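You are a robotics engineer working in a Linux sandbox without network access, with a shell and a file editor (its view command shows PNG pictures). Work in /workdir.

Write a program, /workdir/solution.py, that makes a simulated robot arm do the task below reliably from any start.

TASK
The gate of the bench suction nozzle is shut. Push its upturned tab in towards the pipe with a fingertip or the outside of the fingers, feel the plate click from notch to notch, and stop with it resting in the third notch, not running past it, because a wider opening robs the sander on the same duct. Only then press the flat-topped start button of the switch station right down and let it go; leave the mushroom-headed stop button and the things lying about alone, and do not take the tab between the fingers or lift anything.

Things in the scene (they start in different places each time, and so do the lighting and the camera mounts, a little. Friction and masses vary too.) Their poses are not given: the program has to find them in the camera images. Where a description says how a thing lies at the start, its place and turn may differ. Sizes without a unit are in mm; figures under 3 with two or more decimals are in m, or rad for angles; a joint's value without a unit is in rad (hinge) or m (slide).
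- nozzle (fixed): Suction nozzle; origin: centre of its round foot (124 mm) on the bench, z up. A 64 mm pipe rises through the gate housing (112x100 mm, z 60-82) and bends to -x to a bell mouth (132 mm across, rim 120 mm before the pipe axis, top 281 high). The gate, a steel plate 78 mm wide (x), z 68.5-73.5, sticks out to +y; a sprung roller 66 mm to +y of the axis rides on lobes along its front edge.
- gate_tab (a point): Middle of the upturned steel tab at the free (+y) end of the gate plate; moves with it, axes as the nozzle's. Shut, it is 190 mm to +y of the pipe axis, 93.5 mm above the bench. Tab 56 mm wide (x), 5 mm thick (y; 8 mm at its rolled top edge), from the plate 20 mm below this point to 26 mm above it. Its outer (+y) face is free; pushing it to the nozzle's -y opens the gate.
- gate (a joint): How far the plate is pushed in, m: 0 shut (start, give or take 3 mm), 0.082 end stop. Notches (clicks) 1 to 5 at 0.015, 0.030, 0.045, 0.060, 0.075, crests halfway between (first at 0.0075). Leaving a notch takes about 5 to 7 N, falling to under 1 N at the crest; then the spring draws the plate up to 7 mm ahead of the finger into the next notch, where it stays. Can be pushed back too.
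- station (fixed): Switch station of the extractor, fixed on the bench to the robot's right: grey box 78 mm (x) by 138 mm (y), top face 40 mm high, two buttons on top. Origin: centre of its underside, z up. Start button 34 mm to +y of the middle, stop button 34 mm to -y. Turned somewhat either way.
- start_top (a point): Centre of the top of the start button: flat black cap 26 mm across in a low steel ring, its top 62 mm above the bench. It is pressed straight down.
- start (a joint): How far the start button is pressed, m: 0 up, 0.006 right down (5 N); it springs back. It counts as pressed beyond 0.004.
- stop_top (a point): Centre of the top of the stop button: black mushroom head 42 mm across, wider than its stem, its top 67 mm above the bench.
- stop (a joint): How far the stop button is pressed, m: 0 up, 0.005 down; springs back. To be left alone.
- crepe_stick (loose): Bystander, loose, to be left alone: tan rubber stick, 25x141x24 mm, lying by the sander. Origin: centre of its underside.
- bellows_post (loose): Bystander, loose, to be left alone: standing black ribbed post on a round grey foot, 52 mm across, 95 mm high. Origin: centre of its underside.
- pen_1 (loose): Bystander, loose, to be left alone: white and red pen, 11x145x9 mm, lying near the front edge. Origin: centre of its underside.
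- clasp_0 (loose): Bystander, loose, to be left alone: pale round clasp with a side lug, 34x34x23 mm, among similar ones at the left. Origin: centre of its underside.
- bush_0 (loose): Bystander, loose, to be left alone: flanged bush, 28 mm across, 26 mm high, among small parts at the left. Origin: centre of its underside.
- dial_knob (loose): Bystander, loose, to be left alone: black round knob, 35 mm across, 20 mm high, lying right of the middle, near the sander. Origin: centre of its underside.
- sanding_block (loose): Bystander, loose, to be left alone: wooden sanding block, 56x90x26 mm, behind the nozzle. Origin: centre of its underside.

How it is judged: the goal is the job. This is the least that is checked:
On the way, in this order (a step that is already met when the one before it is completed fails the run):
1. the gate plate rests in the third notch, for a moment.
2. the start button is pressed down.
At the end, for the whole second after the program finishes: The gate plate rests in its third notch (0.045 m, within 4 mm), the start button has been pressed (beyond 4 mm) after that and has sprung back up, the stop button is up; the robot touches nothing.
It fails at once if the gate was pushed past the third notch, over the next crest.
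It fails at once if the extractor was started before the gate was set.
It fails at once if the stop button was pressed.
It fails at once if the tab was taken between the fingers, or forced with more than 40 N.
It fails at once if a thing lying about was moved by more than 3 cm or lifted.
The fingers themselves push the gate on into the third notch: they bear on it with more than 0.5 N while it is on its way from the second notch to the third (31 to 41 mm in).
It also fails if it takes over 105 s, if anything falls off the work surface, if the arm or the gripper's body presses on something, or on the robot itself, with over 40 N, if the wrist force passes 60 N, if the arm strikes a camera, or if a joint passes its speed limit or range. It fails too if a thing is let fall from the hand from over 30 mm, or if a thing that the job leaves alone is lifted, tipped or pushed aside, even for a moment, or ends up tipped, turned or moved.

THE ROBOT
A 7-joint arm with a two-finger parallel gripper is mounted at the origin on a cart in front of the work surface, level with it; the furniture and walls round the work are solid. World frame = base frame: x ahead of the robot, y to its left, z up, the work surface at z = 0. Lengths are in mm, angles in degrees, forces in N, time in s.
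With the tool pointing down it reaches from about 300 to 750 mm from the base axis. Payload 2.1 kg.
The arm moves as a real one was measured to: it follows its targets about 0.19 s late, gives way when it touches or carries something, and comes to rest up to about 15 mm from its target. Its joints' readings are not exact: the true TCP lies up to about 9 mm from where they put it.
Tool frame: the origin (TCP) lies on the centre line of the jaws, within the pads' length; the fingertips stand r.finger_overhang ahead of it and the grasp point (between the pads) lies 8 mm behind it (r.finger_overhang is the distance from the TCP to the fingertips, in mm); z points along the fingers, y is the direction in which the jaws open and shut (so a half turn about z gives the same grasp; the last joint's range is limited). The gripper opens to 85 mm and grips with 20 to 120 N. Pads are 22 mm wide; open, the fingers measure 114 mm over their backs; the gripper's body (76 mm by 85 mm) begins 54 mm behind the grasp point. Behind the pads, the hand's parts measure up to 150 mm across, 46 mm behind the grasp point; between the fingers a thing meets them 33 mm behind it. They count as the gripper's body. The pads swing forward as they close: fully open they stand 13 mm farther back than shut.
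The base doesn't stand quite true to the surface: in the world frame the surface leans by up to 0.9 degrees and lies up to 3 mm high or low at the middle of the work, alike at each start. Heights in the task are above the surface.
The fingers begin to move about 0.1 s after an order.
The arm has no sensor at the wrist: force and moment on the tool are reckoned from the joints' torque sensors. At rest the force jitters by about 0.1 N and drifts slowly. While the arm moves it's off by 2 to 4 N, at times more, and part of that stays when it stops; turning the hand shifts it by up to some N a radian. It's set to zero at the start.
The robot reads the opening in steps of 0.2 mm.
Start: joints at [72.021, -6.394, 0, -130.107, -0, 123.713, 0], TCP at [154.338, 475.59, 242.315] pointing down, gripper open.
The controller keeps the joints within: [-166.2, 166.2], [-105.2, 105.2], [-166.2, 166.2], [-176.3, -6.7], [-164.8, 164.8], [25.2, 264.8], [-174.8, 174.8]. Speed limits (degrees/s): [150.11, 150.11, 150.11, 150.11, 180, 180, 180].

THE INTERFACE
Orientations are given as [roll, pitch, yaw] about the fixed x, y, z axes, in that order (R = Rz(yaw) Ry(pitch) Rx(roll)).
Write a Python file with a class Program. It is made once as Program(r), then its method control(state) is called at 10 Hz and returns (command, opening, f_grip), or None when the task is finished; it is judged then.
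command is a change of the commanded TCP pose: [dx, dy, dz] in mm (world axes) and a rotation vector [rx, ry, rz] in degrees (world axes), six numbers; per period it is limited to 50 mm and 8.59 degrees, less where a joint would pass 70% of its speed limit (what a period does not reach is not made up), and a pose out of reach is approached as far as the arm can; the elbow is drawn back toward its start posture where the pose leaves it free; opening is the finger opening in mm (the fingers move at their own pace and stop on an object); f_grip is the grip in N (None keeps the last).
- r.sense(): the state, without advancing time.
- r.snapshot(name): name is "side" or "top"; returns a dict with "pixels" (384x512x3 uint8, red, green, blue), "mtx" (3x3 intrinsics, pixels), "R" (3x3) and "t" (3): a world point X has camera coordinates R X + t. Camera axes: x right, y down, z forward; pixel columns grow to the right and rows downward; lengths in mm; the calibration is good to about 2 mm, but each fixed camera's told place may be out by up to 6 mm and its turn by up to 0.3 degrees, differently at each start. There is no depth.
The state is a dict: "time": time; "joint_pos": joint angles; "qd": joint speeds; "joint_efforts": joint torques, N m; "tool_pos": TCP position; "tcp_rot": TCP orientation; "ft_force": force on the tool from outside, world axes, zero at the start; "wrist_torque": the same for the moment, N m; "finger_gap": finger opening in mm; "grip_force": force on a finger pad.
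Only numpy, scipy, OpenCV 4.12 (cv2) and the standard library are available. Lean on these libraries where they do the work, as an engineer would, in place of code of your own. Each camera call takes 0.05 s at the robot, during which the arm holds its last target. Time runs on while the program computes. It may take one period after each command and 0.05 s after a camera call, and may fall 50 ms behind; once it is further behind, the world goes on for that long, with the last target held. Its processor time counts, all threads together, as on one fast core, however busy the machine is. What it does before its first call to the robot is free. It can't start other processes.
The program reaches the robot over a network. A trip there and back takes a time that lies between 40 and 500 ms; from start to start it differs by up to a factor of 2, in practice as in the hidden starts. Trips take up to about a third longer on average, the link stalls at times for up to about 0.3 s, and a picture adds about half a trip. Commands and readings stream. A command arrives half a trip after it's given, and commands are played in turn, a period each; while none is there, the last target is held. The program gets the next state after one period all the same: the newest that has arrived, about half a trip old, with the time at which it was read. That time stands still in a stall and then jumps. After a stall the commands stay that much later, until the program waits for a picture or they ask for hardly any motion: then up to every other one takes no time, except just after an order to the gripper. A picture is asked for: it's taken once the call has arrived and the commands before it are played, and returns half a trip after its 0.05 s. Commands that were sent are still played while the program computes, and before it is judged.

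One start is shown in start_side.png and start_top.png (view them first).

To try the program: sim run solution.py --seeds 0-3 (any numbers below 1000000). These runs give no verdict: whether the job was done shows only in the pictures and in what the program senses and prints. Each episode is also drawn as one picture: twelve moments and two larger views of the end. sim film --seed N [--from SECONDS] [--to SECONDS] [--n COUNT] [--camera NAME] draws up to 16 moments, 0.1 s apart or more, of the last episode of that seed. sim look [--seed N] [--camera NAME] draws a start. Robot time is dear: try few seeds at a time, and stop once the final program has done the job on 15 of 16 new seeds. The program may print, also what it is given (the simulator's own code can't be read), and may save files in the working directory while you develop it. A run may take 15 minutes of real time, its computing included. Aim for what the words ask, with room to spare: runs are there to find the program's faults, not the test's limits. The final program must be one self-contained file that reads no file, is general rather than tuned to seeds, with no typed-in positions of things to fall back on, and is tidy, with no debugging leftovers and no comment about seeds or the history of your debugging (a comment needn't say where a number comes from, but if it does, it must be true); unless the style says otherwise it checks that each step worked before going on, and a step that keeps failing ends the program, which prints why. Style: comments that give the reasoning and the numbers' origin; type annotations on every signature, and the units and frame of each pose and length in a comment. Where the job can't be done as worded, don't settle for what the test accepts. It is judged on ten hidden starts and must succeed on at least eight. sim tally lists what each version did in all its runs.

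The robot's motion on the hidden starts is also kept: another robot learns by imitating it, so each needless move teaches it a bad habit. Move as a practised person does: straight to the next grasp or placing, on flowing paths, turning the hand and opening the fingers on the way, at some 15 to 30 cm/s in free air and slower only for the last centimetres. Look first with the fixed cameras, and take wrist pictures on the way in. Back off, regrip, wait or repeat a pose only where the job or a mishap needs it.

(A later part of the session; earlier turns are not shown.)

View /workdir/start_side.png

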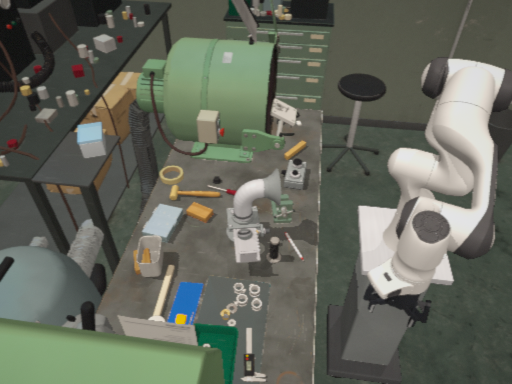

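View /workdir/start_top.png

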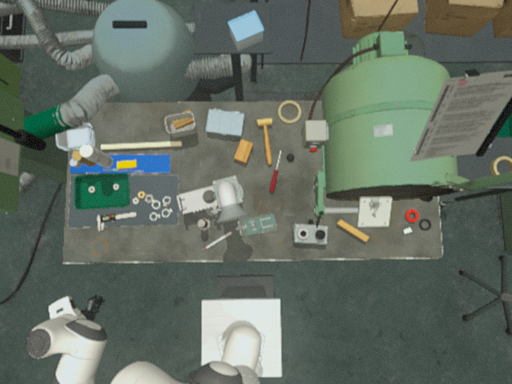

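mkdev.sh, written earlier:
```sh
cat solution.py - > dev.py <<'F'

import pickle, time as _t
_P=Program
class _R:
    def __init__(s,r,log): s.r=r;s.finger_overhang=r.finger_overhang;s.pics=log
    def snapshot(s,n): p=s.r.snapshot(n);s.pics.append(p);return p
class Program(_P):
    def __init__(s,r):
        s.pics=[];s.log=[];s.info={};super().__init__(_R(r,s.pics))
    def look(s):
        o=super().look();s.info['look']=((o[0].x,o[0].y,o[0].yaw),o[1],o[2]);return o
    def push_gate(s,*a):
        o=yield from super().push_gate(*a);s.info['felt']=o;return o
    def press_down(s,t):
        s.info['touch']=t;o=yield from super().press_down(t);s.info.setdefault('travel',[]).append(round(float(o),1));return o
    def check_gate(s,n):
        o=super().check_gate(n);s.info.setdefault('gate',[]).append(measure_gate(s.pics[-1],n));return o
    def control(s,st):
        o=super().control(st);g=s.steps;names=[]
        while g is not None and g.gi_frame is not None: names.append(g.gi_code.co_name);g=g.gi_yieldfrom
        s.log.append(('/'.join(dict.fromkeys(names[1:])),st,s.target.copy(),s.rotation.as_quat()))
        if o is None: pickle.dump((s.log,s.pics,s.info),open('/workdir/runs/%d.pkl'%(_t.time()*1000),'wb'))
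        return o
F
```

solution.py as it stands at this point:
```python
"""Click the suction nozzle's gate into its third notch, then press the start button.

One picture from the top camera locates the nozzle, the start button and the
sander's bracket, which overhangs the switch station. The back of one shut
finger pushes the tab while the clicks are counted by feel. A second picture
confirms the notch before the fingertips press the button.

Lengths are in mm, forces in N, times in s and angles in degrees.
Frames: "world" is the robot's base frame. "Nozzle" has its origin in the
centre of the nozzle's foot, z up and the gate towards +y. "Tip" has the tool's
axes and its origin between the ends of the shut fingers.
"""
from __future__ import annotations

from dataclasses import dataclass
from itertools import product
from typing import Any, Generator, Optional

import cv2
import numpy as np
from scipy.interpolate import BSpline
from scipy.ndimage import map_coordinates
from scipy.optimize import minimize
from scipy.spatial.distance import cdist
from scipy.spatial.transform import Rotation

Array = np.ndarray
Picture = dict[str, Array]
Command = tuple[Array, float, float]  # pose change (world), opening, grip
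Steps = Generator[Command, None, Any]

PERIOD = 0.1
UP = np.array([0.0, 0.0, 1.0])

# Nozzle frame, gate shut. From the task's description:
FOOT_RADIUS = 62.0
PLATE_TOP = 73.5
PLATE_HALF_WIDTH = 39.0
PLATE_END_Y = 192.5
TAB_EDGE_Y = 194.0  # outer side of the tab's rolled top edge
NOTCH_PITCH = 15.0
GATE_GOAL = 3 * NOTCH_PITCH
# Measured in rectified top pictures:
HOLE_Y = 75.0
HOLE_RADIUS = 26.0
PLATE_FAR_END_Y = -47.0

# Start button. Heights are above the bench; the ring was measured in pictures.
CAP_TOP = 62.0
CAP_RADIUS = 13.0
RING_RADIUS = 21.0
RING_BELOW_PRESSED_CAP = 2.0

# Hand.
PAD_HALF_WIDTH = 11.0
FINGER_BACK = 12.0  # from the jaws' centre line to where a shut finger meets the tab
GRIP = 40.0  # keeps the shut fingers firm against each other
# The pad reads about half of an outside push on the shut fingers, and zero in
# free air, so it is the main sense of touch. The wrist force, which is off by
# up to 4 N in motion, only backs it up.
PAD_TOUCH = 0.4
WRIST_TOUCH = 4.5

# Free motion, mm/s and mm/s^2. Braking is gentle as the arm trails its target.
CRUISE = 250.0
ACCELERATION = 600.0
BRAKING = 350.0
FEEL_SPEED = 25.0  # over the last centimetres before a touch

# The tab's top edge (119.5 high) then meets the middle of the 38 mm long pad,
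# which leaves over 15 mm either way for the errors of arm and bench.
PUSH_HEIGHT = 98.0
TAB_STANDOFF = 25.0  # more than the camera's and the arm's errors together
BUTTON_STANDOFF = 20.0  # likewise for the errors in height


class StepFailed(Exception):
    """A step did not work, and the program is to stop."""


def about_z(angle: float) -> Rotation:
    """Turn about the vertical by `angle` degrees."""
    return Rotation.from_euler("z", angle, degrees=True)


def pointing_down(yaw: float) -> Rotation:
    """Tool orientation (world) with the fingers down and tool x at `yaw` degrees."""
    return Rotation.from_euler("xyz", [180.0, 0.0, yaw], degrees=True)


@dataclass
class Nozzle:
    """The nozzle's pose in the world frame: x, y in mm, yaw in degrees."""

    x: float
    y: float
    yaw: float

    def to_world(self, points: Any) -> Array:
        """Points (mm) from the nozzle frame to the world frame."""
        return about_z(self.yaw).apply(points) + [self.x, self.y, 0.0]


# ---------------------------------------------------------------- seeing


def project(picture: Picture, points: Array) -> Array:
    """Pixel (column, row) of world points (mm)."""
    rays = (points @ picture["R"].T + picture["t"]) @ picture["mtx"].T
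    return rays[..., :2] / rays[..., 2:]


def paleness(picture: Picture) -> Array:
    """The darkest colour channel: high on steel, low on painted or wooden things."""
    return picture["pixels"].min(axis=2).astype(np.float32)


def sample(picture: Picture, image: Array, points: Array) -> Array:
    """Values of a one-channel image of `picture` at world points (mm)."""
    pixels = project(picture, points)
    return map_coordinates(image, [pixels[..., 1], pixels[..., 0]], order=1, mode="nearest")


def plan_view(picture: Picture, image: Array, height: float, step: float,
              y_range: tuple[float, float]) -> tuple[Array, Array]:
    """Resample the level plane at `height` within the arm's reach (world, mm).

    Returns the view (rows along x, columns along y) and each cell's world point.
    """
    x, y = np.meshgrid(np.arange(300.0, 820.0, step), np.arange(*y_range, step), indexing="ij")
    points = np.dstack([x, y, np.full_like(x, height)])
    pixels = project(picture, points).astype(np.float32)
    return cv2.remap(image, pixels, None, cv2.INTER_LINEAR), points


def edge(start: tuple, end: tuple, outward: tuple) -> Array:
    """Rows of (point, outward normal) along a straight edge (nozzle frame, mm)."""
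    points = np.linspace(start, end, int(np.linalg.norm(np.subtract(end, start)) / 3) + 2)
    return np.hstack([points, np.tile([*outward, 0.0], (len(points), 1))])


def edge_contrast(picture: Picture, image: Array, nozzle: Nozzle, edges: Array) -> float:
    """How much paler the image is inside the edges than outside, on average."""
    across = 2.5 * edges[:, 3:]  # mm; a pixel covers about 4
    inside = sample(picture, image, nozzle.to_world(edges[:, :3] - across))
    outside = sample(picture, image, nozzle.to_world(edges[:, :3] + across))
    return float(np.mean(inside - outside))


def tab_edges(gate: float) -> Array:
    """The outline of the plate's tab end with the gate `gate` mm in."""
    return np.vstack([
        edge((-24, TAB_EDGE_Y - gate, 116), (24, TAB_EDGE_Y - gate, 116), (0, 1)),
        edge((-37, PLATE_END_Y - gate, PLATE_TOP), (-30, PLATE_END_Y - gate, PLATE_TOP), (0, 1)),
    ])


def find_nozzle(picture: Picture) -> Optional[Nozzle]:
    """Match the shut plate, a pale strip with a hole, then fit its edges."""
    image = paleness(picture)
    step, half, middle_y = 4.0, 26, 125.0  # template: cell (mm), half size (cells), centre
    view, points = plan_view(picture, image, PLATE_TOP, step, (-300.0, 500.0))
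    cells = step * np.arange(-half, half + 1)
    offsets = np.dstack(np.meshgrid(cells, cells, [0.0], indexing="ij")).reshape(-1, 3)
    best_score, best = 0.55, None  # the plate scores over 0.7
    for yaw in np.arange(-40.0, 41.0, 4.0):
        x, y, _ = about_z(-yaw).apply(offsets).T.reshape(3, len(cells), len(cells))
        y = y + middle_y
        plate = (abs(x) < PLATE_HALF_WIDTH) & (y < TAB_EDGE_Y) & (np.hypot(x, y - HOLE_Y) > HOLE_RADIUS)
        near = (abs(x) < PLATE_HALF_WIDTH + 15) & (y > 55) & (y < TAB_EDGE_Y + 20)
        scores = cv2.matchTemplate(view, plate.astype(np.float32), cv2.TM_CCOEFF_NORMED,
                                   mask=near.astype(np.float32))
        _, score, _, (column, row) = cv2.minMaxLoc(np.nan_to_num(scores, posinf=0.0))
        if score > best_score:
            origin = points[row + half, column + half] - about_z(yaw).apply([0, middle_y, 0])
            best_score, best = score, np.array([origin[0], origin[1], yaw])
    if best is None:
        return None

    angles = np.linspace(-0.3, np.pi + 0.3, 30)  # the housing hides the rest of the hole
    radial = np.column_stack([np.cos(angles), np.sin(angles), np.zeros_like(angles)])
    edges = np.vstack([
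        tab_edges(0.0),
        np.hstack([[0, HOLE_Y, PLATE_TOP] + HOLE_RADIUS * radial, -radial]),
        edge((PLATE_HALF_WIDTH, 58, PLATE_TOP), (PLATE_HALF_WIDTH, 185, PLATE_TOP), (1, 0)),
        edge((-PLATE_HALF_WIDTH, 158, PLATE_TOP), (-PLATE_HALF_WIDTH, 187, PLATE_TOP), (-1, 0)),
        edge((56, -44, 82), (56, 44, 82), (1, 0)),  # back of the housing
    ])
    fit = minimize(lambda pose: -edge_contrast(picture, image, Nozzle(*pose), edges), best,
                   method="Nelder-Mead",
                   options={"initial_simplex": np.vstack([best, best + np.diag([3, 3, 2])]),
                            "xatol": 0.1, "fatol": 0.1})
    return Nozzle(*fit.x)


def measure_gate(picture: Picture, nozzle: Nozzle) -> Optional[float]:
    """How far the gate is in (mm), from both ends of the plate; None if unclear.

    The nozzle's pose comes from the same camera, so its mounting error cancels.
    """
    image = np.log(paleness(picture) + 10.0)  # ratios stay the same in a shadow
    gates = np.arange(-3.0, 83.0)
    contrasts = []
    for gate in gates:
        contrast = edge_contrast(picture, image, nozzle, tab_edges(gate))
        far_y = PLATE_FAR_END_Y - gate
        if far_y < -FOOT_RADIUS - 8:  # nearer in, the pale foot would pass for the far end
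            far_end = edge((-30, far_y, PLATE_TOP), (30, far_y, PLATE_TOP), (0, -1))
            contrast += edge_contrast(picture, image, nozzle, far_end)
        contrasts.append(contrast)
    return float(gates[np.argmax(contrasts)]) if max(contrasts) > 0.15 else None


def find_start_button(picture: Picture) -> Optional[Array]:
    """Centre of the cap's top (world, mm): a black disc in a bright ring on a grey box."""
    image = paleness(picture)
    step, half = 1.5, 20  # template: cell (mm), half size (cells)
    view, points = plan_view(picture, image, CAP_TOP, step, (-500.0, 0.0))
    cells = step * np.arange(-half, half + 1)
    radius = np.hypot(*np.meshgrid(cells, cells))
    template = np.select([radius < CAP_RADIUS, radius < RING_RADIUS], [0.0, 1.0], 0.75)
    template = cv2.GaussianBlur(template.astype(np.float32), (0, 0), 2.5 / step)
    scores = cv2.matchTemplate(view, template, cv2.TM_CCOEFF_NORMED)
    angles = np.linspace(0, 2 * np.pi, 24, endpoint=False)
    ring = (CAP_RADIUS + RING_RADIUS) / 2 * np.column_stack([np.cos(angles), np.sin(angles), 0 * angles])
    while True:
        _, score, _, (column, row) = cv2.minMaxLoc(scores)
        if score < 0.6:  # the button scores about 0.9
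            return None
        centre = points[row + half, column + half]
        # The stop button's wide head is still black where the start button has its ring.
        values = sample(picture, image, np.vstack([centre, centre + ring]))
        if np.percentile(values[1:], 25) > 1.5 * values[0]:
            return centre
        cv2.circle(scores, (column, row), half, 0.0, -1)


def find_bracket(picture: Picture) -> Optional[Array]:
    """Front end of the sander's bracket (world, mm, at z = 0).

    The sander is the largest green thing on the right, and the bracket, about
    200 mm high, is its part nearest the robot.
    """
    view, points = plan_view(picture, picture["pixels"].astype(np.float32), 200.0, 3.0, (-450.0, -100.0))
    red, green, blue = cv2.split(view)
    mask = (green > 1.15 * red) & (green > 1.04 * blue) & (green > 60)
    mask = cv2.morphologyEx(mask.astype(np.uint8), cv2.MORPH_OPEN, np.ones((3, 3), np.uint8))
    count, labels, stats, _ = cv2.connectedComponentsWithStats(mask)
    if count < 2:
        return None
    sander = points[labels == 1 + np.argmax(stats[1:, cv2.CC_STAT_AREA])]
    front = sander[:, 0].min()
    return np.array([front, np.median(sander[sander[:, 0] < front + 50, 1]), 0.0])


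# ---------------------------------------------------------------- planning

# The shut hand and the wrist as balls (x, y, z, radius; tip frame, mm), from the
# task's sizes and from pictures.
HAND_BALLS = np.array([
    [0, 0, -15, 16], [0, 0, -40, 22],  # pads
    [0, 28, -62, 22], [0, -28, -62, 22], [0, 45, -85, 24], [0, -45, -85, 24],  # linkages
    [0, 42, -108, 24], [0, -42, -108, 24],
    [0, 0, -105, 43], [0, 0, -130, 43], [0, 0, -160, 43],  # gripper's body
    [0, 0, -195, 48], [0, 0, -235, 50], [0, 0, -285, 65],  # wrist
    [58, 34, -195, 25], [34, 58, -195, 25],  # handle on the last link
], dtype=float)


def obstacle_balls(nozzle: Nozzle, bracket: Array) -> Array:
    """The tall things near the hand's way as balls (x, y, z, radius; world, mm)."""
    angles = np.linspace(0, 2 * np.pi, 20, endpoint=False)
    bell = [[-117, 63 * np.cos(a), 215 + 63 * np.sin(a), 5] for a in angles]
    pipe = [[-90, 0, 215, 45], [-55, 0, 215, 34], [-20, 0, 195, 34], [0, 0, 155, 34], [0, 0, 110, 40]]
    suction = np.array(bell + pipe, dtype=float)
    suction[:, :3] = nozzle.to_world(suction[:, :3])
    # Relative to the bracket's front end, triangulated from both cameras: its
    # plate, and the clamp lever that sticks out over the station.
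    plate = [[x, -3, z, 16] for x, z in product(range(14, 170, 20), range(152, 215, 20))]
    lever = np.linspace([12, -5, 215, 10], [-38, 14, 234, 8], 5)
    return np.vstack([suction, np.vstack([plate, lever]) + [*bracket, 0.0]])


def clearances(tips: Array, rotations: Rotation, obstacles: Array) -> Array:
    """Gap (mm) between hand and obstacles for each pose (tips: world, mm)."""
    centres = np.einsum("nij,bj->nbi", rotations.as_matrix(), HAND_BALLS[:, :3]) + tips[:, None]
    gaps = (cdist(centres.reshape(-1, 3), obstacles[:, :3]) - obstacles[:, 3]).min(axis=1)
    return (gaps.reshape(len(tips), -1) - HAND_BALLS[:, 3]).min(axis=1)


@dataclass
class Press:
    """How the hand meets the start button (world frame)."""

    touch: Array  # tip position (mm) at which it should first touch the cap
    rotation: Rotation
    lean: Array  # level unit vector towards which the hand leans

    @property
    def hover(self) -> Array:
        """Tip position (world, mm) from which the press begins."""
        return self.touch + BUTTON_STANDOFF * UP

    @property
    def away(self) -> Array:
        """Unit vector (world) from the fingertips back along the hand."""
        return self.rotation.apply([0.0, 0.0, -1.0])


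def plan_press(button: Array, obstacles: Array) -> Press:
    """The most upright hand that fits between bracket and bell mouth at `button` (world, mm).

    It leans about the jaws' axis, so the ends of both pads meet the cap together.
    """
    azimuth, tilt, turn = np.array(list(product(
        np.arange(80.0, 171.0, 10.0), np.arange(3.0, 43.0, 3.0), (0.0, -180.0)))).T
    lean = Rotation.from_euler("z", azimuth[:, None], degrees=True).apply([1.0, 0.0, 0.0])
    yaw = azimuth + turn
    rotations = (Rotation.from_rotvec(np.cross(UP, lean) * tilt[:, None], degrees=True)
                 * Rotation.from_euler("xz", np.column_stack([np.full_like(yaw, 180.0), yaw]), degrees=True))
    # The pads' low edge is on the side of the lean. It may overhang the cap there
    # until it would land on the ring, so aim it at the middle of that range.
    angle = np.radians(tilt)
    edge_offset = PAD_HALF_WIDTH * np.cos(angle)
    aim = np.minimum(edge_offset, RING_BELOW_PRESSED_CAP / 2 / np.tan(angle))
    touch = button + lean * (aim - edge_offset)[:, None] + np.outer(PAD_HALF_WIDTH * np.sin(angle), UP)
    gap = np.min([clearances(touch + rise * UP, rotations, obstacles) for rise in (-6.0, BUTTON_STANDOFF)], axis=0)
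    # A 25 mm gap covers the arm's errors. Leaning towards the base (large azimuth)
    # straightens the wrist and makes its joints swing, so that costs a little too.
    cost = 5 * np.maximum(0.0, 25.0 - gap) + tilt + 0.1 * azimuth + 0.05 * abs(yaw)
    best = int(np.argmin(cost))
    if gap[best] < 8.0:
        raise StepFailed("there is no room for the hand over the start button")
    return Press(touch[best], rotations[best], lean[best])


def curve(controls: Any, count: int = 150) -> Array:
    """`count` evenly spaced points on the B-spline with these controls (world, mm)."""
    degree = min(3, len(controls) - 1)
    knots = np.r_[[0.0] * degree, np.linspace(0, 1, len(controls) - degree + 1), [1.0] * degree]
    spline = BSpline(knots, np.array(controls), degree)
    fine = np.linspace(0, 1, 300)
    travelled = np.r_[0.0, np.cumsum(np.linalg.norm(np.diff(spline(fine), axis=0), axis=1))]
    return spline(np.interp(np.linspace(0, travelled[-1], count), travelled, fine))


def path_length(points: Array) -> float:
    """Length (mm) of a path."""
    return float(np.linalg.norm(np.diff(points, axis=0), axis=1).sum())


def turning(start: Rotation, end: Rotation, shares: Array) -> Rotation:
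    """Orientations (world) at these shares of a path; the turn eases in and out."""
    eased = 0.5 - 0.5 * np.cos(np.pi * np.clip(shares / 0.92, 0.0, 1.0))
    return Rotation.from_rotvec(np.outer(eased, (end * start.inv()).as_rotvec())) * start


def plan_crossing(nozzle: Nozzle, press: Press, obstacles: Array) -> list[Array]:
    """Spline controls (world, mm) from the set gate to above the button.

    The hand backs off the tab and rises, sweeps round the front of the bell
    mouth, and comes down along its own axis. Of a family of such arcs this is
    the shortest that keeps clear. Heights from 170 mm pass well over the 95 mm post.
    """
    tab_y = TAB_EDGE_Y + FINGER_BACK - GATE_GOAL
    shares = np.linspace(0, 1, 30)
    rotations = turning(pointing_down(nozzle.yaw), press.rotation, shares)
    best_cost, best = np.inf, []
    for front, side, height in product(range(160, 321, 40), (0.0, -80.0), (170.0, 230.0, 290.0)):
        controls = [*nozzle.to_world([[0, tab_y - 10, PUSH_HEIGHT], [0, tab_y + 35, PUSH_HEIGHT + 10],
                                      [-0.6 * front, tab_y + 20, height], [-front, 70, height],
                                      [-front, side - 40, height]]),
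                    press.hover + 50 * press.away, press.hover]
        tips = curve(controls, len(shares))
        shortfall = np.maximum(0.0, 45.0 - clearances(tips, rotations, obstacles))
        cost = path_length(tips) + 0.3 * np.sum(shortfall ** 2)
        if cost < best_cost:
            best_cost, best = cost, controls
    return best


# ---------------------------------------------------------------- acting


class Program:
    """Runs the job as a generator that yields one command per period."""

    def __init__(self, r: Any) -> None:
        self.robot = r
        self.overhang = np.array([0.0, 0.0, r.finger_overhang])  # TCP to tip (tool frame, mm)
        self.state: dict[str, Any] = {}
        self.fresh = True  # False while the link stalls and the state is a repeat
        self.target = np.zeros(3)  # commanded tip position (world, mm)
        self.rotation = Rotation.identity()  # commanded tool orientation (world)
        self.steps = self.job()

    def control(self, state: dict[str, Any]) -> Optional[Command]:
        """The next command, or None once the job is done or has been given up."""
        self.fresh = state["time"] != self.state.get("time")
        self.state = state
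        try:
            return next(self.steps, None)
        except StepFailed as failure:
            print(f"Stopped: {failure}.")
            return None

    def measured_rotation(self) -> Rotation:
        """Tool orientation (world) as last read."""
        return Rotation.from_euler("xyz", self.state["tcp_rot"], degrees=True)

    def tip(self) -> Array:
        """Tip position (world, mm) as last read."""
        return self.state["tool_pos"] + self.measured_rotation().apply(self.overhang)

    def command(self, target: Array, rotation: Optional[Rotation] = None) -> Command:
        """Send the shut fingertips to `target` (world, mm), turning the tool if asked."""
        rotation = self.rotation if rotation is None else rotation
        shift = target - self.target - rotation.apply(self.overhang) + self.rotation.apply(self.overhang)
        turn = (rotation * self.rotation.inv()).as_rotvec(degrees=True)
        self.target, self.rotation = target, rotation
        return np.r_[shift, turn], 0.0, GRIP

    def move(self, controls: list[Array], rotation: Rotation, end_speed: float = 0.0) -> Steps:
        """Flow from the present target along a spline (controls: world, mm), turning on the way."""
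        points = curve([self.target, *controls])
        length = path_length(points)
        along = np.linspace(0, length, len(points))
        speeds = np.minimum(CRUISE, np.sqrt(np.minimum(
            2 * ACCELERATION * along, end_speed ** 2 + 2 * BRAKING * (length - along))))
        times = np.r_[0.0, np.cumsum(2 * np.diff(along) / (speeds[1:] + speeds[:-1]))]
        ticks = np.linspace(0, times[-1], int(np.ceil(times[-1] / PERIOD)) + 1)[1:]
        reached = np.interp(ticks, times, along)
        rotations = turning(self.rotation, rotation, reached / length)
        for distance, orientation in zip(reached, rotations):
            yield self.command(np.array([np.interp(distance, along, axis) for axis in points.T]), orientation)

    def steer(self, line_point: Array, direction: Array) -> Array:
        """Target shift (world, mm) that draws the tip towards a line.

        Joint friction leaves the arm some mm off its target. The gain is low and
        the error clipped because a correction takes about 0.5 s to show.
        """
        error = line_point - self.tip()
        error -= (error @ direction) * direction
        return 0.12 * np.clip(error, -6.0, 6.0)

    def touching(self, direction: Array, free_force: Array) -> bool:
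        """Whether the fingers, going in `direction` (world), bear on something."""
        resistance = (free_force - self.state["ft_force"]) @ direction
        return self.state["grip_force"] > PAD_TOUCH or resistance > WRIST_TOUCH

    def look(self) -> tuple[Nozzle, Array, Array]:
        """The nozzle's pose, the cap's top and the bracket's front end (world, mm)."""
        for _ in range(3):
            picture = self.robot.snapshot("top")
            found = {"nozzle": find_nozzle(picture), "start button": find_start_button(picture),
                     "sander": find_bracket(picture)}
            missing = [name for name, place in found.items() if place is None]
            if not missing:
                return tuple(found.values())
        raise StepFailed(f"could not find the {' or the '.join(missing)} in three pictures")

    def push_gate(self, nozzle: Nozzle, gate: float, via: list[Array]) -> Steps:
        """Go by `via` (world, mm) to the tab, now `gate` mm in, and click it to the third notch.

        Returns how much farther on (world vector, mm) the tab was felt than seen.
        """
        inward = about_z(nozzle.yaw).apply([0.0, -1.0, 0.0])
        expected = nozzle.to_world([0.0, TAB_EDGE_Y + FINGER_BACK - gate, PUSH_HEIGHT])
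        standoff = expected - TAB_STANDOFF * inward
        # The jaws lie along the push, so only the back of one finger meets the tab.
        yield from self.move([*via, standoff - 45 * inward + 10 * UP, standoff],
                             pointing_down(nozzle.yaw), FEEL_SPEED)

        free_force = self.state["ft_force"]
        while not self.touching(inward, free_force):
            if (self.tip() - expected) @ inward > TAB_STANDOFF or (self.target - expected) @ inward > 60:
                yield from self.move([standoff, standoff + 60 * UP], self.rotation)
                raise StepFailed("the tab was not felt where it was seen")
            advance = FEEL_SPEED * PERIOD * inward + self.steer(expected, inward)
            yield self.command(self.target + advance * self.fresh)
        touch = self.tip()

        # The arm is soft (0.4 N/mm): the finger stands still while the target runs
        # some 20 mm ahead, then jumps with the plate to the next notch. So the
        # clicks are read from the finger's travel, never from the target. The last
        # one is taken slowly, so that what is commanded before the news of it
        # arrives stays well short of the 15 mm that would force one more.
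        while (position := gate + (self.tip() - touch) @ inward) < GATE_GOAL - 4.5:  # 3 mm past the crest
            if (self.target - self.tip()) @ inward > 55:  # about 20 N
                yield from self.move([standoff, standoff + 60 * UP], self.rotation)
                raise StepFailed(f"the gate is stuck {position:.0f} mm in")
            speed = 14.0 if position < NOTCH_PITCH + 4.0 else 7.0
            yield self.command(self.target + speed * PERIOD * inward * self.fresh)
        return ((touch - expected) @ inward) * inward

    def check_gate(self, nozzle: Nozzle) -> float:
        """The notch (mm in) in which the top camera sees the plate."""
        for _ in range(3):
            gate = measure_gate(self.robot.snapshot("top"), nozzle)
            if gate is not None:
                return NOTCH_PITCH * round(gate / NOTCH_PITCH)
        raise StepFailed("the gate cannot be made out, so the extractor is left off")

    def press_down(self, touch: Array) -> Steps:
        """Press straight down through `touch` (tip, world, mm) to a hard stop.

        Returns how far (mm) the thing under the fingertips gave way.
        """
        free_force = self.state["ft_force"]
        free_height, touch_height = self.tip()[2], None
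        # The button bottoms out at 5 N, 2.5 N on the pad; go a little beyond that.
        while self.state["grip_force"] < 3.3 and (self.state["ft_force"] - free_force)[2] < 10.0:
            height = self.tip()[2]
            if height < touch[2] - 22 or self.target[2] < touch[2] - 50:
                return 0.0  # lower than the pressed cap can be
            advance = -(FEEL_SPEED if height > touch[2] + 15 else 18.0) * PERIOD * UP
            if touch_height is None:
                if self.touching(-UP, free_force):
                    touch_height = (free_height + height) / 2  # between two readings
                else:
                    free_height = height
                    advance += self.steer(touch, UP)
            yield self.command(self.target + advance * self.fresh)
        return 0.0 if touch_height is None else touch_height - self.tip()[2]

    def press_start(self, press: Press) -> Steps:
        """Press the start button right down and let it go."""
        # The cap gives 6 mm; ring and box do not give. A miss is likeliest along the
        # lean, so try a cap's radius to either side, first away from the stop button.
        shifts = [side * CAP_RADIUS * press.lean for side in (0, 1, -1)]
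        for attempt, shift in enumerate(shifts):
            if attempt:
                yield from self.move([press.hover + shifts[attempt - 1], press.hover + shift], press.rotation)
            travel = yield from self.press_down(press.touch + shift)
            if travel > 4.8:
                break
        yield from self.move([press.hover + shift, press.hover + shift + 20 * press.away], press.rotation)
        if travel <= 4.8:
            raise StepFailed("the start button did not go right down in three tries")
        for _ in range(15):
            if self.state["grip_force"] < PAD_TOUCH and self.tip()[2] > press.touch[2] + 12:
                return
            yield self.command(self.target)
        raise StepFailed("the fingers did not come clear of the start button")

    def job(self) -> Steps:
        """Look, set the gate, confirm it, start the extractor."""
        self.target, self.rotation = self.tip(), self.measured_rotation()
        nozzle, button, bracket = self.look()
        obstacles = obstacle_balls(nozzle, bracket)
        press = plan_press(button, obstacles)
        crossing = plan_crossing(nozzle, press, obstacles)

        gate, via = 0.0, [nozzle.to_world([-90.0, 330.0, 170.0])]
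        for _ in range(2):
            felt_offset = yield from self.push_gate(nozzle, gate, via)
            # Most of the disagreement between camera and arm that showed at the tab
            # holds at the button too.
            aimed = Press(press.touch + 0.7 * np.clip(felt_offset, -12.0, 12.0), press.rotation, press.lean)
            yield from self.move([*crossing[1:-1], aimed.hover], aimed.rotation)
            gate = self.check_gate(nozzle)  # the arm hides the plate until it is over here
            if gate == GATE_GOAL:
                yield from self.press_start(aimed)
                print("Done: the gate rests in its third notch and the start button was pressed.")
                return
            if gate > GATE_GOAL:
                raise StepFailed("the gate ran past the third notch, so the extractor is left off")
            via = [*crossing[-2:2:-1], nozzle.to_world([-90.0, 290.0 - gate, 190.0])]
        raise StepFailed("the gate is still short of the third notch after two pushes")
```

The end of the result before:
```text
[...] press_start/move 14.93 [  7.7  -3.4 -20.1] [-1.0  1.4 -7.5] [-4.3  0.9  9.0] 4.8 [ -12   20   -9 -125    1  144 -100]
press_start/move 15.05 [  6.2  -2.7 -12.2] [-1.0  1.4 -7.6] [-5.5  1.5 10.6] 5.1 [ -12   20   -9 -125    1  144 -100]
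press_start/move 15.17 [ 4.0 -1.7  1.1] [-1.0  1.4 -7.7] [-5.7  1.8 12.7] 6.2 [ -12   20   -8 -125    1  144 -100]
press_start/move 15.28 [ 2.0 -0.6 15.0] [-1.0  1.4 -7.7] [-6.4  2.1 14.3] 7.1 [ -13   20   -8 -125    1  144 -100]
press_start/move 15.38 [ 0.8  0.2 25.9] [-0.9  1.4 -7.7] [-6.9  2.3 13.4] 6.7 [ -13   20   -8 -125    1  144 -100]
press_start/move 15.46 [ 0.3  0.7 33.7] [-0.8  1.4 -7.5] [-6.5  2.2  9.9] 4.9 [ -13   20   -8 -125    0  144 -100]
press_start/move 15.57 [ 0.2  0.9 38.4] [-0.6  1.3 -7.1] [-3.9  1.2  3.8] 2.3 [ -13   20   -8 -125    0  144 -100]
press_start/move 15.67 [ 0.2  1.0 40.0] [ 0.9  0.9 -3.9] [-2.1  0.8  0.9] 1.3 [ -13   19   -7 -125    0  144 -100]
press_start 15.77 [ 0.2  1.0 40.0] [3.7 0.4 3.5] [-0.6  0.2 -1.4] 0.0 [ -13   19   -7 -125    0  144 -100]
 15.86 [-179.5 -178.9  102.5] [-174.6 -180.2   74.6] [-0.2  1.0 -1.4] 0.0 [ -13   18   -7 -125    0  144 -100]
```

```bash
cd /workdir; python3 - <<'E'
s=open('summ.py').read()
s=s.replace("    if verb:","    if len(sys.argv)==2: print('     trav',' '.join('%.1f'%v for v in tn[i0,1]-tn[i0:last+1,1]))\n    if verb:")
open('summ.py','w').write(s)
E
sim run dev.py --seeds 5-8; sim run dev.py --seeds 10-11; python3 summ.py 6
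```

```text
seed 5: ran (17.38 s, 0.07 s of it while the program computed)
  peaks (forces smoothed over 0.04 s; joint_speed as a share of its limit): {'wrist_N': 16.38, 'joint_speed': 0.35}
  printed:
    Done: the gate rests in its third notch and the start button was pressed.
seed 6: ran (18.64 s, 0.07 s of it while the program computed)
  peaks (forces smoothed over 0.04 s; joint_speed as a share of its limit): {'wrist_N': 13.97, 'joint_speed': 0.28}
  printed:
    Done: the gate rests in its third notch and the start button was pressed.
seed 7: ran (17.42 s, 0.08 s of it while the program computed)
  peaks (forces smoothed over 0.04 s; joint_speed as a share of its limit): {'wrist_N': 16.6, 'joint_speed': 0.35}
  printed:
    Done: the gate rests in its third notch and the start button was pressed.
seed 8: ran (16.6 s, 0.07 s of it while the program computed)
  peaks (forces smoothed over 0.04 s; joint_speed as a share of its limit): {'wrist_N': 15.94, 'joint_speed': 0.35}
  printed:
    Done: the gate rests in its third notch and the start button was pressed.
seed 5 drawn, picture: /workdir/pics/film_20_5.png
seed 6 drawn, picture: /workdir/pics/film_20_6.png
seed 7 drawn, picture: /workdir/pics/film_20_7.png
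seed 8 drawn, picture: /workdir/pics/film_20_8.png
4 run
seed 10: ran (18.03 s, 0.08 s of it while the program computed)
  peaks (forces smoothed over 0.04 s; joint_speed as a share of its limit): {'wrist_N': 18.26, 'joint_speed': 0.37}
  printed:
    Done: the gate rests in its third notch and the start button was pressed.
seed 11: ran (17.47 s, 0.07 s of it while the program computed)
  peaks (forces smoothed over 0.04 s; joint_speed as a share of its limit): {'wrist_N': 13.67, 'joint_speed': 0.3}
  printed:
    Done: the gate rests in its third notch and the start button was pressed.
seed 10 drawn, picture: /workdir/pics/film_22_10.png
seed 11 drawn, picture: /workdir/pics/film_22_11.png
2 run
394583.pkl noz [645.1   4.0  13.8] btn [ 519.0 -218.0] touch [  1.4 199.7  97.1] maxin 46.0 maxlead3 9.9 g 3.3/2.3 gate [45.0] travel [6.7]
     press err [-1.0  1.7 -1.6] slide [ 0.1  0.1 -6.1] tilt 3 roterr 1.1 gmax 7.0 clear 21 q [ -11.0   20.0  -12.0 -124.0    2.0  143.0 -103.0] qdmax [20.0 45.0 20.0 34.0 17.0 18.0 64.0] T 15.9
     trav 0.0 0.1 0.1 0.2 0.2 0.2 0.3 0.4 1.0 5.1 12.0 17.6 18.1 18.1 18.3 19.4 22.5 27.9 30.5 30.0 30.0 30.0 30.0 30.0 30.0 30.0 30.0 30.0 30.1 30.1 30.1 30.1 30.1 30.1 30.2 30.2 30.2 30.2 30.3 31.1 32.6 38.2 44.6 46.0 44.7 45.0 44.9
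395278.pkl noz [575.6  83.0  10.7] btn [ 493.5 -222.5] touch [  3.0 203.0  94.6] maxin 45.9 maxlead3 9.7 g 3.4/2.3 gate [45.0] travel [6.9]
     press err [-1.0  1.8 -1.2] slide [ 0.1  0.1 -6.1] tilt 3 roterr 1.1 gmax 7.0 clear 22 q [  -7.0   17.0  -17.0 -129.0    4.0  145.0 -105.0] qdmax [17.0 46.0 24.0 33.0 28.0 19.0 63.0] T 15.1
     trav 0.0 0.1 0.1 0.2 0.2 0.2 0.3 0.6 1.8 6.7 13.2 17.6 17.3 16.8 16.4 16.5 17.0 19.2 23.4 30.5 31.2 30.0 30.1 30.1 30.1 30.1 30.1 30.1 30.1 30.1 30.1 30.1 30.1 30.2 30.2 30.7 33.1 37.0 43.5 45.9 44.7 44.9 45.0 44.8
395869.pkl noz [616.3  18.5  -3.8] btn [ 442.5 -269.0] touch [  6.4 202.1  92.6] maxin 45.4 maxlead3 9.5 g 3.2/3.2 gate [45.0] travel [5.5]
     press err [ 0.0 -0.2 -4.6] slide [-0.1 -0.0 -4.7] tilt 33 roterr 1.3 gmax 6.4 clear 27 q [ -26.0   11.0   -4.0 -142.0  -86.0  159.0  121.0] qdmax [37.0 47.0 13.0 53.0 40.0 16.0 54.0] T 15.9
     trav 0.0 -0.0 0.0 0.1 0.1 0.1 0.1 0.1 0.7 3.2 8.8 16.0 16.2 14.8 15.0 15.0 15.1 15.1 15.2 15.8 18.2 22.5 29.3 31.5 30.5 30.1 30.1 30.1 30.1 30.1 30.1 30.1 30.1 30.1 30.5 32.0 35.8 40.0 45.4 44.6 44.9 44.9 44.9 44.6 44.6
395967.pkl noz [640.2  37.9  -8.7] btn [ 526.5 -267.5] touch [  6.7 202.7  91.5] maxin 44.9 maxlead3 10.9 g 3.1/2.0 gate [44.0] travel [5.9]
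     press err [-0.9 -0.2 -3.0] slide [ 0.1  0.0 -5.4] tilt 41 roterr 1.2 gmax 6.2 clear 26 q [  -0.0   27.0  -15.0 -119.0  -52.0  134.0  -53.0] qdmax [20.0 29.0 12.0 34.0 28.0 32.0 50.0] T 16.9
     trav 0.0 -0.2 -0.2 -0.1 -0.1 -0.1 0.4 2.4 9.0 15.5 15.0 14.8 14.9 14.9 14.9 14.9 15.0 15.3 16.9 22.1 29.1 31.0 30.7 29.9 30.0 30.0 30.0 30.0 30.0 30.0 30.0 30.4 31.2 35.0 40.4 42.4 44.9 44.8 44.8 44.9 44.9 44.8
440693.pkl noz [635.6 -21.6  -7.7] btn [ 472.5 -264.5] touch [  6.7 198.6  94.9] maxin 45.4 maxlead3 10.8 g 3.2/2.5 gate [45.0] travel [6.7]
     press err [ 0.2 -0.7 -4.0] slide [ 0.0  0.1 -6.1] tilt 42 roterr 1.3 gmax 7.2 clear 22 q [ -20.0   14.0   -3.0 -138.0  -96.0  150.0  136.0] qdmax [34.0 47.0 12.0 56.0 47.0 13.0 63.0] T 16.4
     trav 0.0 0.0 0.1 0.1 0.2 0.2 0.2 0.2 0.2 0.3 0.6 2.9 7.5 14.3 16.2 15.2 15.2 15.2 15.2 15.3 15.3 16.0 18.3 23.2 31.1 31.7 31.1 30.3 30.2 30.3 30.3 30.3 30.3 30.3 30.4 30.7 33.2 38.0 44.2 45.4 45.1 45.1 45.1 45.1 44.9
441356.pkl noz [635.6  21.0  16.4] btn [ 475.5 -243.5] touch [  1.5 198.3  97.0] maxin 45.9 maxlead3 9.9 g 3.3/2.1 gate [45.0] travel [7.1]
     press err [-1.2 -0.5 -1.9] slide [ 0.2  0.0 -5.9] tilt 20 roterr 1.2 gmax 5.7 clear 18 q [  -9.0   15.0  -15.0 -134.0  -34.0  152.0  -83.0] qdmax [19.0 41.0 14.0 41.0 28.0 21.0 54.0] T 15.8
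     trav 0.0 -0.2 -0.1 -0.1 -0.0 -0.0 0.0 0.0 0.1 0.6 3.3 8.9 16.6 17.7 17.6 17.6 18.0 19.6 22.3 28.8 30.3 29.9 29.8 29.8 29.8 29.8 29.8 29.8 29.8 29.9 29.9 29.9 29.9 29.9 30.0 30.0 30.0 30.0 30.1 30.8 32.7 37.6 44.4 45.9 44.5 44.7 44.8 44.6
```

```bash
cd /workdir; python3 summ.py 4 v | tail -32 | cut -c1-130; sim film --seed 6 --from 9 --to 17 --n 12 --camera side
```

View /workdir/pics/film_22_10.png

```text
press_start/press_down 12.75 [ 1.4 -1.2 15.0] [-6.5  3.6 18.5] [ 1.1 -0.9  0.6] 0.0 [ -25    6   -4 -144  -80  158  115]
press_start/press_down 12.87 [ 2.1 -1.5 12.5] [-5.8  3.3 18.4] [ 1.1 -0.7  1.3] 0.0 [ -25    6   -4 -144  -80  158  115]
press_start/press_down 12.97 [ 2.8 -1.9 10.0] [-5.4  3.1 18.7] [ 1.5 -0.7  1.0] 0.0 [ -25    6   -4 -144  -80  158  115]
press_start/press_down 13.02 [ 3.4 -2.3  7.5] [-5.2  3.0 18.8] [ 1.4 -0.9  0.9] 0.0 [ -25    6   -4 -144  -80  158  115]
press_start/press_down 13.16 [ 4.0 -2.6  5.0] [-4.9  2.7 17.8] [ 1.0 -1.3  0.3] 0.0 [ -25    7   -4 -144  -81  158  115]
press_start/press_down 13.27 [ 4.5 -2.9  2.5] [-4.5  2.6 15.8] [ 1.7 -1.8  0.2] 0.0 [ -25    7   -4 -144  -81  158  116]
press_start/press_down 13.37 [ 5.0 -3.2  0.7] [-4.0  2.3 13.4] [ 2.5 -1.6  0.0] 0.0 [ -25    8   -4 -144  -82  158  117]
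press_start/press_down 13.47 [ 5.4 -3.4 -1.1] [-3.3  2.0 10.5] [ 1.8 -1.4  0.3] 0.0 [ -25    8   -4 -143  -82  159  117]
press_start/press_down 13.54 [ 5.8 -3.6 -2.9] [-2.9  1.7  8.7] [ 1.4 -1.2 -0.3] 0.0 [ -25    8   -4 -143  -83  159  118]
press_start/press_down 13.68 [ 6.0 -3.8 -4.7] [-2.1  1.2  5.3] [ 1.8 -1.5  0.6] 0.0 [ -25    9   -4 -143  -83  159  118]
press_start/press_down 13.78 [ 6.2 -3.9 -6.5] [-1.5  0.8  2.9] [ 2.7 -1.1  0.2] 0.0 [ -25   10   -4 -142  -84  159  119]
press_start/press_down 13.87 [ 6.3 -3.9 -8.3] [-1.0  0.5  1.2] [ 2.4 -1.3  0.5] 0.0 [ -25   10   -4 -142  -84  159  119]
press_start/press_down 13.96 [  6.4  -4.0 -10.1] [-0.6  0.2 -0.3] [ 1.9 -1.1  1.5] 0.0 [ -25   10   -4 -142  -84  159  120]
press_start/press_down 14.05 [  6.4  -4.0 -11.9] [-0.2 -0.0 -1.7] [ 2.1 -1.6  1.5] 0.0 [ -25   11   -4 -142  -85  159  120]
press_start/press_down 14.12 [  6.4  -3.9 -13.7] [ 0.0 -0.2 -2.8] [ 1.6 -0.9  1.5] 0.1 [ -26   11   -4 -142  -85  159  120]
press_start/press_down 14.28 [  6.4  -3.9 -15.5] [ 0.0 -0.2 -4.6] [1.0 0.1 3.0] 1.1 [ -26   11   -4 -142  -86  159  121]
press_start/press_down 14.36 [  6.4  -3.9 -17.3] [ 0.0 -0.2 -5.2] [0.5 0.2 2.9] 1.3 [ -26   11   -4 -142  -86  159  121]
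press_start/press_down 14.47 [  6.4  -3.9 -19.1] [-0.0 -0.2 -6.0] [0.2 0.2 3.6] 1.5 [ -26   11   -4 -142  -86  159  122]
press_start/press_down 14.56 [  6.4  -3.9 -20.9] [-0.0 -0.2 -6.9] [-0.3  0.7  4.1] 1.8 [ -26   11   -4 -141  -87  159  122]
press_start/press_down 14.67 [  6.4  -3.9 -22.7] [-0.1 -0.2 -8.0] [-0.6  1.1  4.4] 2.1 [ -26   12   -4 -141  -87  159  123]
press_start/press_down 14.75 [  6.4  -3.9 -24.5] [-0.1 -0.2 -8.9] [-0.8  0.6  5.6] 2.3 [ -26   12   -4 -141  -88  159  123]
press_start/move 14.86 [  6.0  -3.7 -21.8] [ 0.0 -0.3 -9.2] [-4.9  3.6 10.5] 4.5 [ -26   12   -4 -141  -88  159  124]
press_start/move 14.97 [  4.8  -2.9 -13.8] [ 0.0 -0.3 -9.2] [-6.0  4.2 12.0] 5.1 [ -26   12   -4 -141  -89  159  124]
press_start/move 15.07 [ 2.8 -1.0 -0.5] [ 0.0 -0.3 -9.3] [-6.6  4.5 13.1] 5.6 [ -26   12   -4 -141  -89  159  124]
press_start/move 15.17 [ 0.6  1.6 13.4] [-0.0 -0.3 -9.3] [-7.1  5.1 14.1] 6.2 [ -26   12   -4 -141  -89  159  125]
press_start/move 15.25 [-1.2  4.6 23.9] [-0.0 -0.3 -9.4] [-7.6  5.3 14.4] 6.4 [ -26   12   -4 -141  -90  159  125]
press_start/move 15.26 [-2.6  7.4 31.2] [-0.0 -0.3 -9.4] [-7.6  5.3 14.4] 6.4 [ -26   12   -4 -141  -90  159  125]
press_start/move 15.43 [-3.4  9.4 35.4] [-0.0 -0.2 -8.9] [-3.1  1.9  5.4] 2.4 [ -26   12   -4 -141  -89  159  125]
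press_start/move 15.57 [-3.7 10.2 36.8] [ 0.5 -0.4 -4.8] [ 0.0 -0.4  0.6] 1.1 [ -26   11   -4 -142  -87  159  122]
press_start 15.67 [-3.7 10.2 36.8] [ 2.5 -0.5  3.5] [ 2.2 -2.0 -0.6] 0.0 [ -26   10   -4 -142  -84  159  120]
press_start 15.75 [-3.7 10.2 36.8] [ 4.4  0.7 11.9] [ 1.6 -1.5  0.3] 0.0 [ -26    9   -4 -142  -82  159  118]
 15.86 [-155.8 -298.1  104.8] [-146.4 -304.0   89.8] [ 1.6 -0.2  0.2] 0.0 [ -26    7   -4 -143  -80  159  116]
picture: /workdir/pics/part_0_6.png
```

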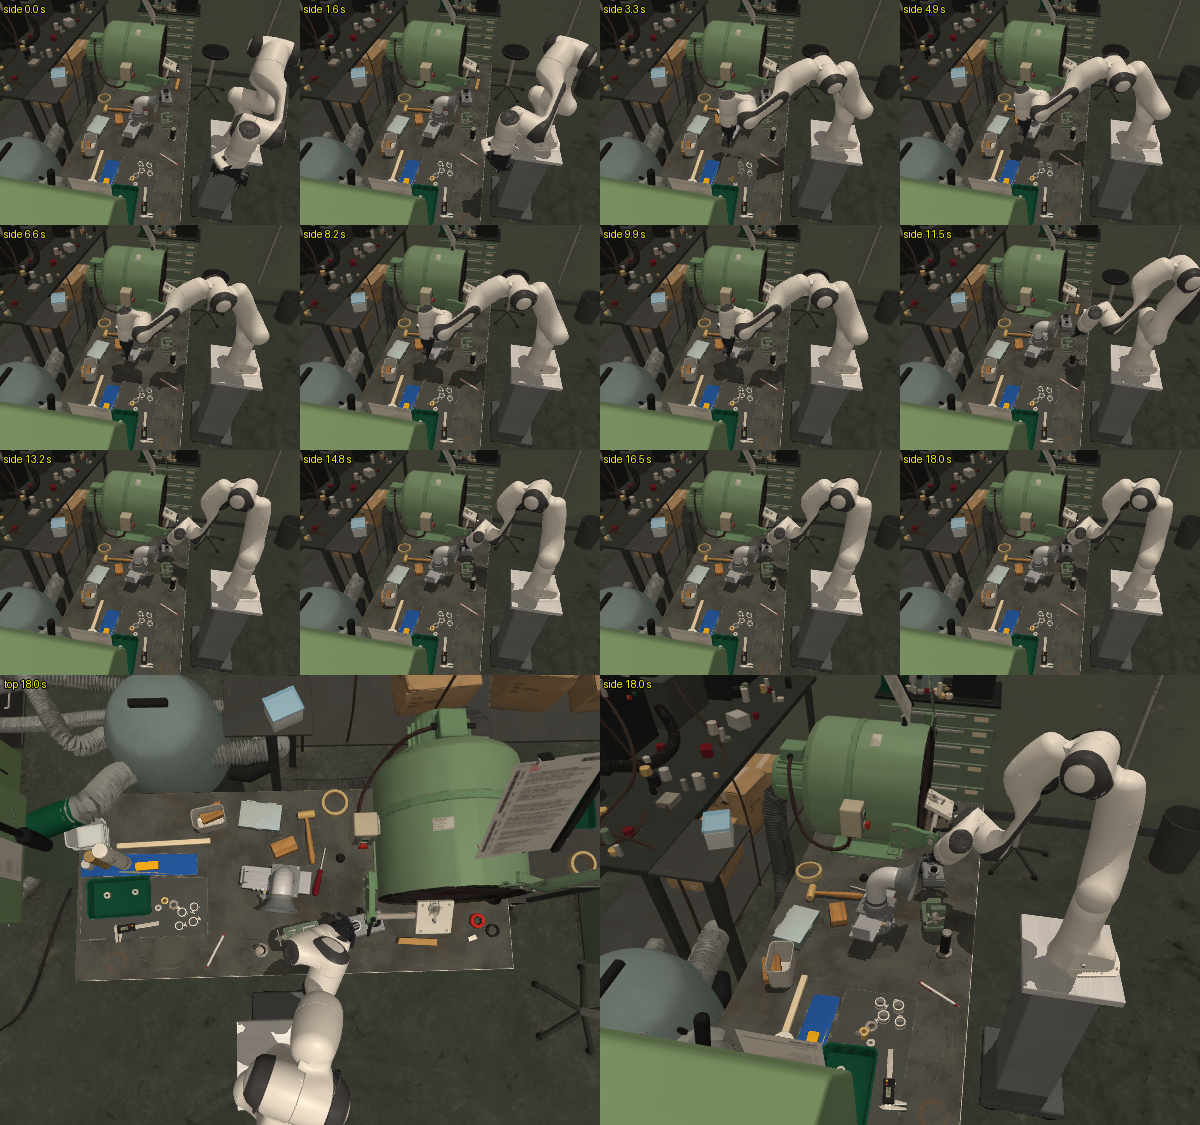

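```bash
cd /workdir; python3 - <<'E'
s=open('solution.py').read()
def rep(a,b):
    global s
    assert s.count(a)==1,a
    s=s.replace(a,b)
rep("FINGER_BACK = 12.0  # from the jaws' centre line to where a shut finger meets the tab","FINGER_BACK = 7.0  # from the jaws' centre line to the back of a shut pad; measured by touch")
rep("RING_BELOW_PRESSED_CAP = 2.0\n","""RING_BELOW_PRESSED_CAP = 2.0
FULL_PRESS = 4.8  # least felt travel taken as right down: 6 mm less the error of feeling it
# The button's spring as the pad reads it, measured: N at first touch, and N per mm.
SPRING_PRELOAD = 0.75
SPRING_RATE = 0.27
""")
rep("""        # clicks are read from the finger's travel, never from the target. The last
        # one is taken slowly, so that what is commanded before the news of it
        # arrives stays well short of the 15 mm that would force one more.
""","""        # clicks are read from the finger's travel, never from the target. From about
        # 14 mm/s the jump can carry on through a notch. The last click is taken
        # slower still, so that what is commanded before the news of it arrives
        # stays well short of the 15 mm that would force one more.
""")
rep("speed = 14.0 if position < NOTCH_PITCH + 4.0 else 7.0","speed = 11.0 if position < NOTCH_PITCH + 4.0 else 6.5")
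rep("""                    touch_height = (free_height + height) / 2  # between two readings
""","""                    # The touch fell between two readings; the spring tells how far in the cap is by now.
                    depth = max(0.0, self.state["grip_force"] - SPRING_PRELOAD) / SPRING_RATE
                    touch_height = min(free_height, height + depth)
""")
rep("else 18.0) * PERIOD","else 17.0) * PERIOD")
a=s.index("    def press_start");b=s.index("    def job")
s=s[:a]+'''    def let_go(self, press: Press) -> Steps:
        """Rise off the button and back along the hand, until the fingers are read to be clear."""
        yield from self.move([press.hover, press.hover + 20 * press.away], press.rotation)
        for _ in range(20):
            if self.state["grip_force"] < PAD_TOUCH and self.tip()[2] > press.touch[2] + 12:
                return
            yield self.command(self.target)
        raise StepFailed("the fingers did not come clear of the start button")

    def press_start(self, press: Press) -> Steps:
        """From `press.hover`, press the start button right down and let it go."""
        # The cap gives 6 mm; ring and box do not give. A miss is likeliest along the
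        # lean, so try a cap's radius to either side, first away from the stop button.
        for side in (0, 1, -1):
            attempt = press.shifted(side * CAP_RADIUS * press.lean)
            if side:
                yield from self.move([attempt.hover], attempt.rotation)
            travel = yield from self.press_down(attempt.touch)
            yield from self.let_go(attempt)
            if travel > FULL_PRESS:
                return
        raise StepFailed("the start button did not go right down in three tries")

'''+s[b:]
rep('''        return self.rotation.apply([0.0, 0.0, -1.0])
''','''        return self.rotation.apply([0.0, 0.0, -1.0])

    def shifted(self, shift: Array) -> Press:
        """The same press, `shift` (world, mm) farther on."""
        return Press(self.touch + shift, self.rotation, self.lean)
''')
rep("Press(press.touch + 0.7 * np.clip(felt_offset, -12.0, 12.0), press.rotation, press.lean)","press.shifted(0.7 * np.clip(felt_offset, -12.0, 12.0))")
rep("""            # Most of the disagreement between camera and arm that showed at the tab
            # holds at the button too.""","""            # The camera's and the arm's errors change little across the bench, so most
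            # of the disagreement felt at the tab is taken to hold at the button too.""")
rep("  # the plate scores over 0.7","  # the plate scores about 0.8")
open('solution.py','w').write(s)
s=open('summ.py').read()
s=s.replace("    if len(sys.argv)==2:","""    C=np.einsum('nij,bj->nbi',R.as_matrix(),S.HAND_BALLS[:,:3])+tip[:,None];zb=C[...,2]-S.HAND_BALLS[:,3];rr=S.HAND_BALLS[:,3]
    low=lambda x0,x1,y0,y1:zb[(C[...,0]>x0-rr)&(C[...,0]<x1+rr)&(C[...,1]>y0-rr)&(C[...,1]<y1+rr)].min(initial=999)
    print('     low over post %.0f vise %.0f  freeF %.1f'%(low(380,500,0,150),low(405,495,-150,10),np.linalg.norm(F[(g<.05)],axis=1).max()))
    if len(sys.argv)==2:""")
open('summ.py','w').write(s)
E
python3 summ.py 7 | grep low
sh mkdev.sh; cp dev.py fault.py; cat >> fault.py <<'E'
_D=Program
_fb=find_start_button
def find_start_button(p): return _fb(p)+[0,-24,0]
class Program(_D):
    first=True
    def push_gate(s,n,g,via):
        global GATE_GOAL
        if s.first: GATE_GOAL=30.
        o=yield from super().push_gate(n,g,via);GATE_GOAL=45.;s.first=False;return o
E
sim run fault.py --seeds 4; python3 summ.py 1 | cut -c1-250
```

```text
     low over post 210 vise 157  freeF 3.8
     low over post 196 vise 168  freeF 3.2
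     low over post 226 vise 149  freeF 5.9
     low over post 160 vise 142  freeF 4.9
     low over post 267 vise 132  freeF 5.5
     low over post 158 vise 124  freeF 3.3
     low over post 144 vise 159  freeF 2.7
seed 4: ran (28.12 s, 0.08 s of it while the program computed)
  peaks (forces smoothed over 0.04 s; joint_speed as a share of its limit): {'wrist_N': 20.18, 'joint_speed': 0.32}
  printed:
    Done: the gate rests in its third notch and the start button was pressed.
seed 4 drawn, picture: /workdir/pics/film_23_4.png
1 run
543944.pkl noz [586.1 113.9   4.9] btn [ 487.5 -230.0] touch [  5.8 200.4  92.9] maxin 539.2 maxlead3 496.7 g 3.2/1.5 gate [29.0, 44.0] travel [5.9]
     press err [-0.3  0.5 -3.8] slide [ 1.3 -2.5 -8.0] tilt 15 roterr 1.0 gmax 18.7 clear 25 q [  -6.0   17.0  -15.0 -131.0  -20.0  148.0  -84.0] qdmax [19.0 43.0 20.0 38.0 23.0 23.0 58.0] T 26.5
     low over post 195 vise 145  freeF 4.7
     trav 0.0 -0.1 0.0 0.1 0.1 0.2 0.2 0.2 0.2 0.2 0.2 0.2 0.2 0.8 3.0 6.4 14.6 16.1 14.8 15.1 15.1 15.1 15.1 15.1 15.2 15.2 15.3 15.8 19.1 24.8 31.0 31.0 29.9 30.1 30.1 30.1 29.9 29.6 28.8 23.4 18.3 14.0 12.7 15.1 20.7 27.4 32.2 42.3 64.9 80.7 95.8
```

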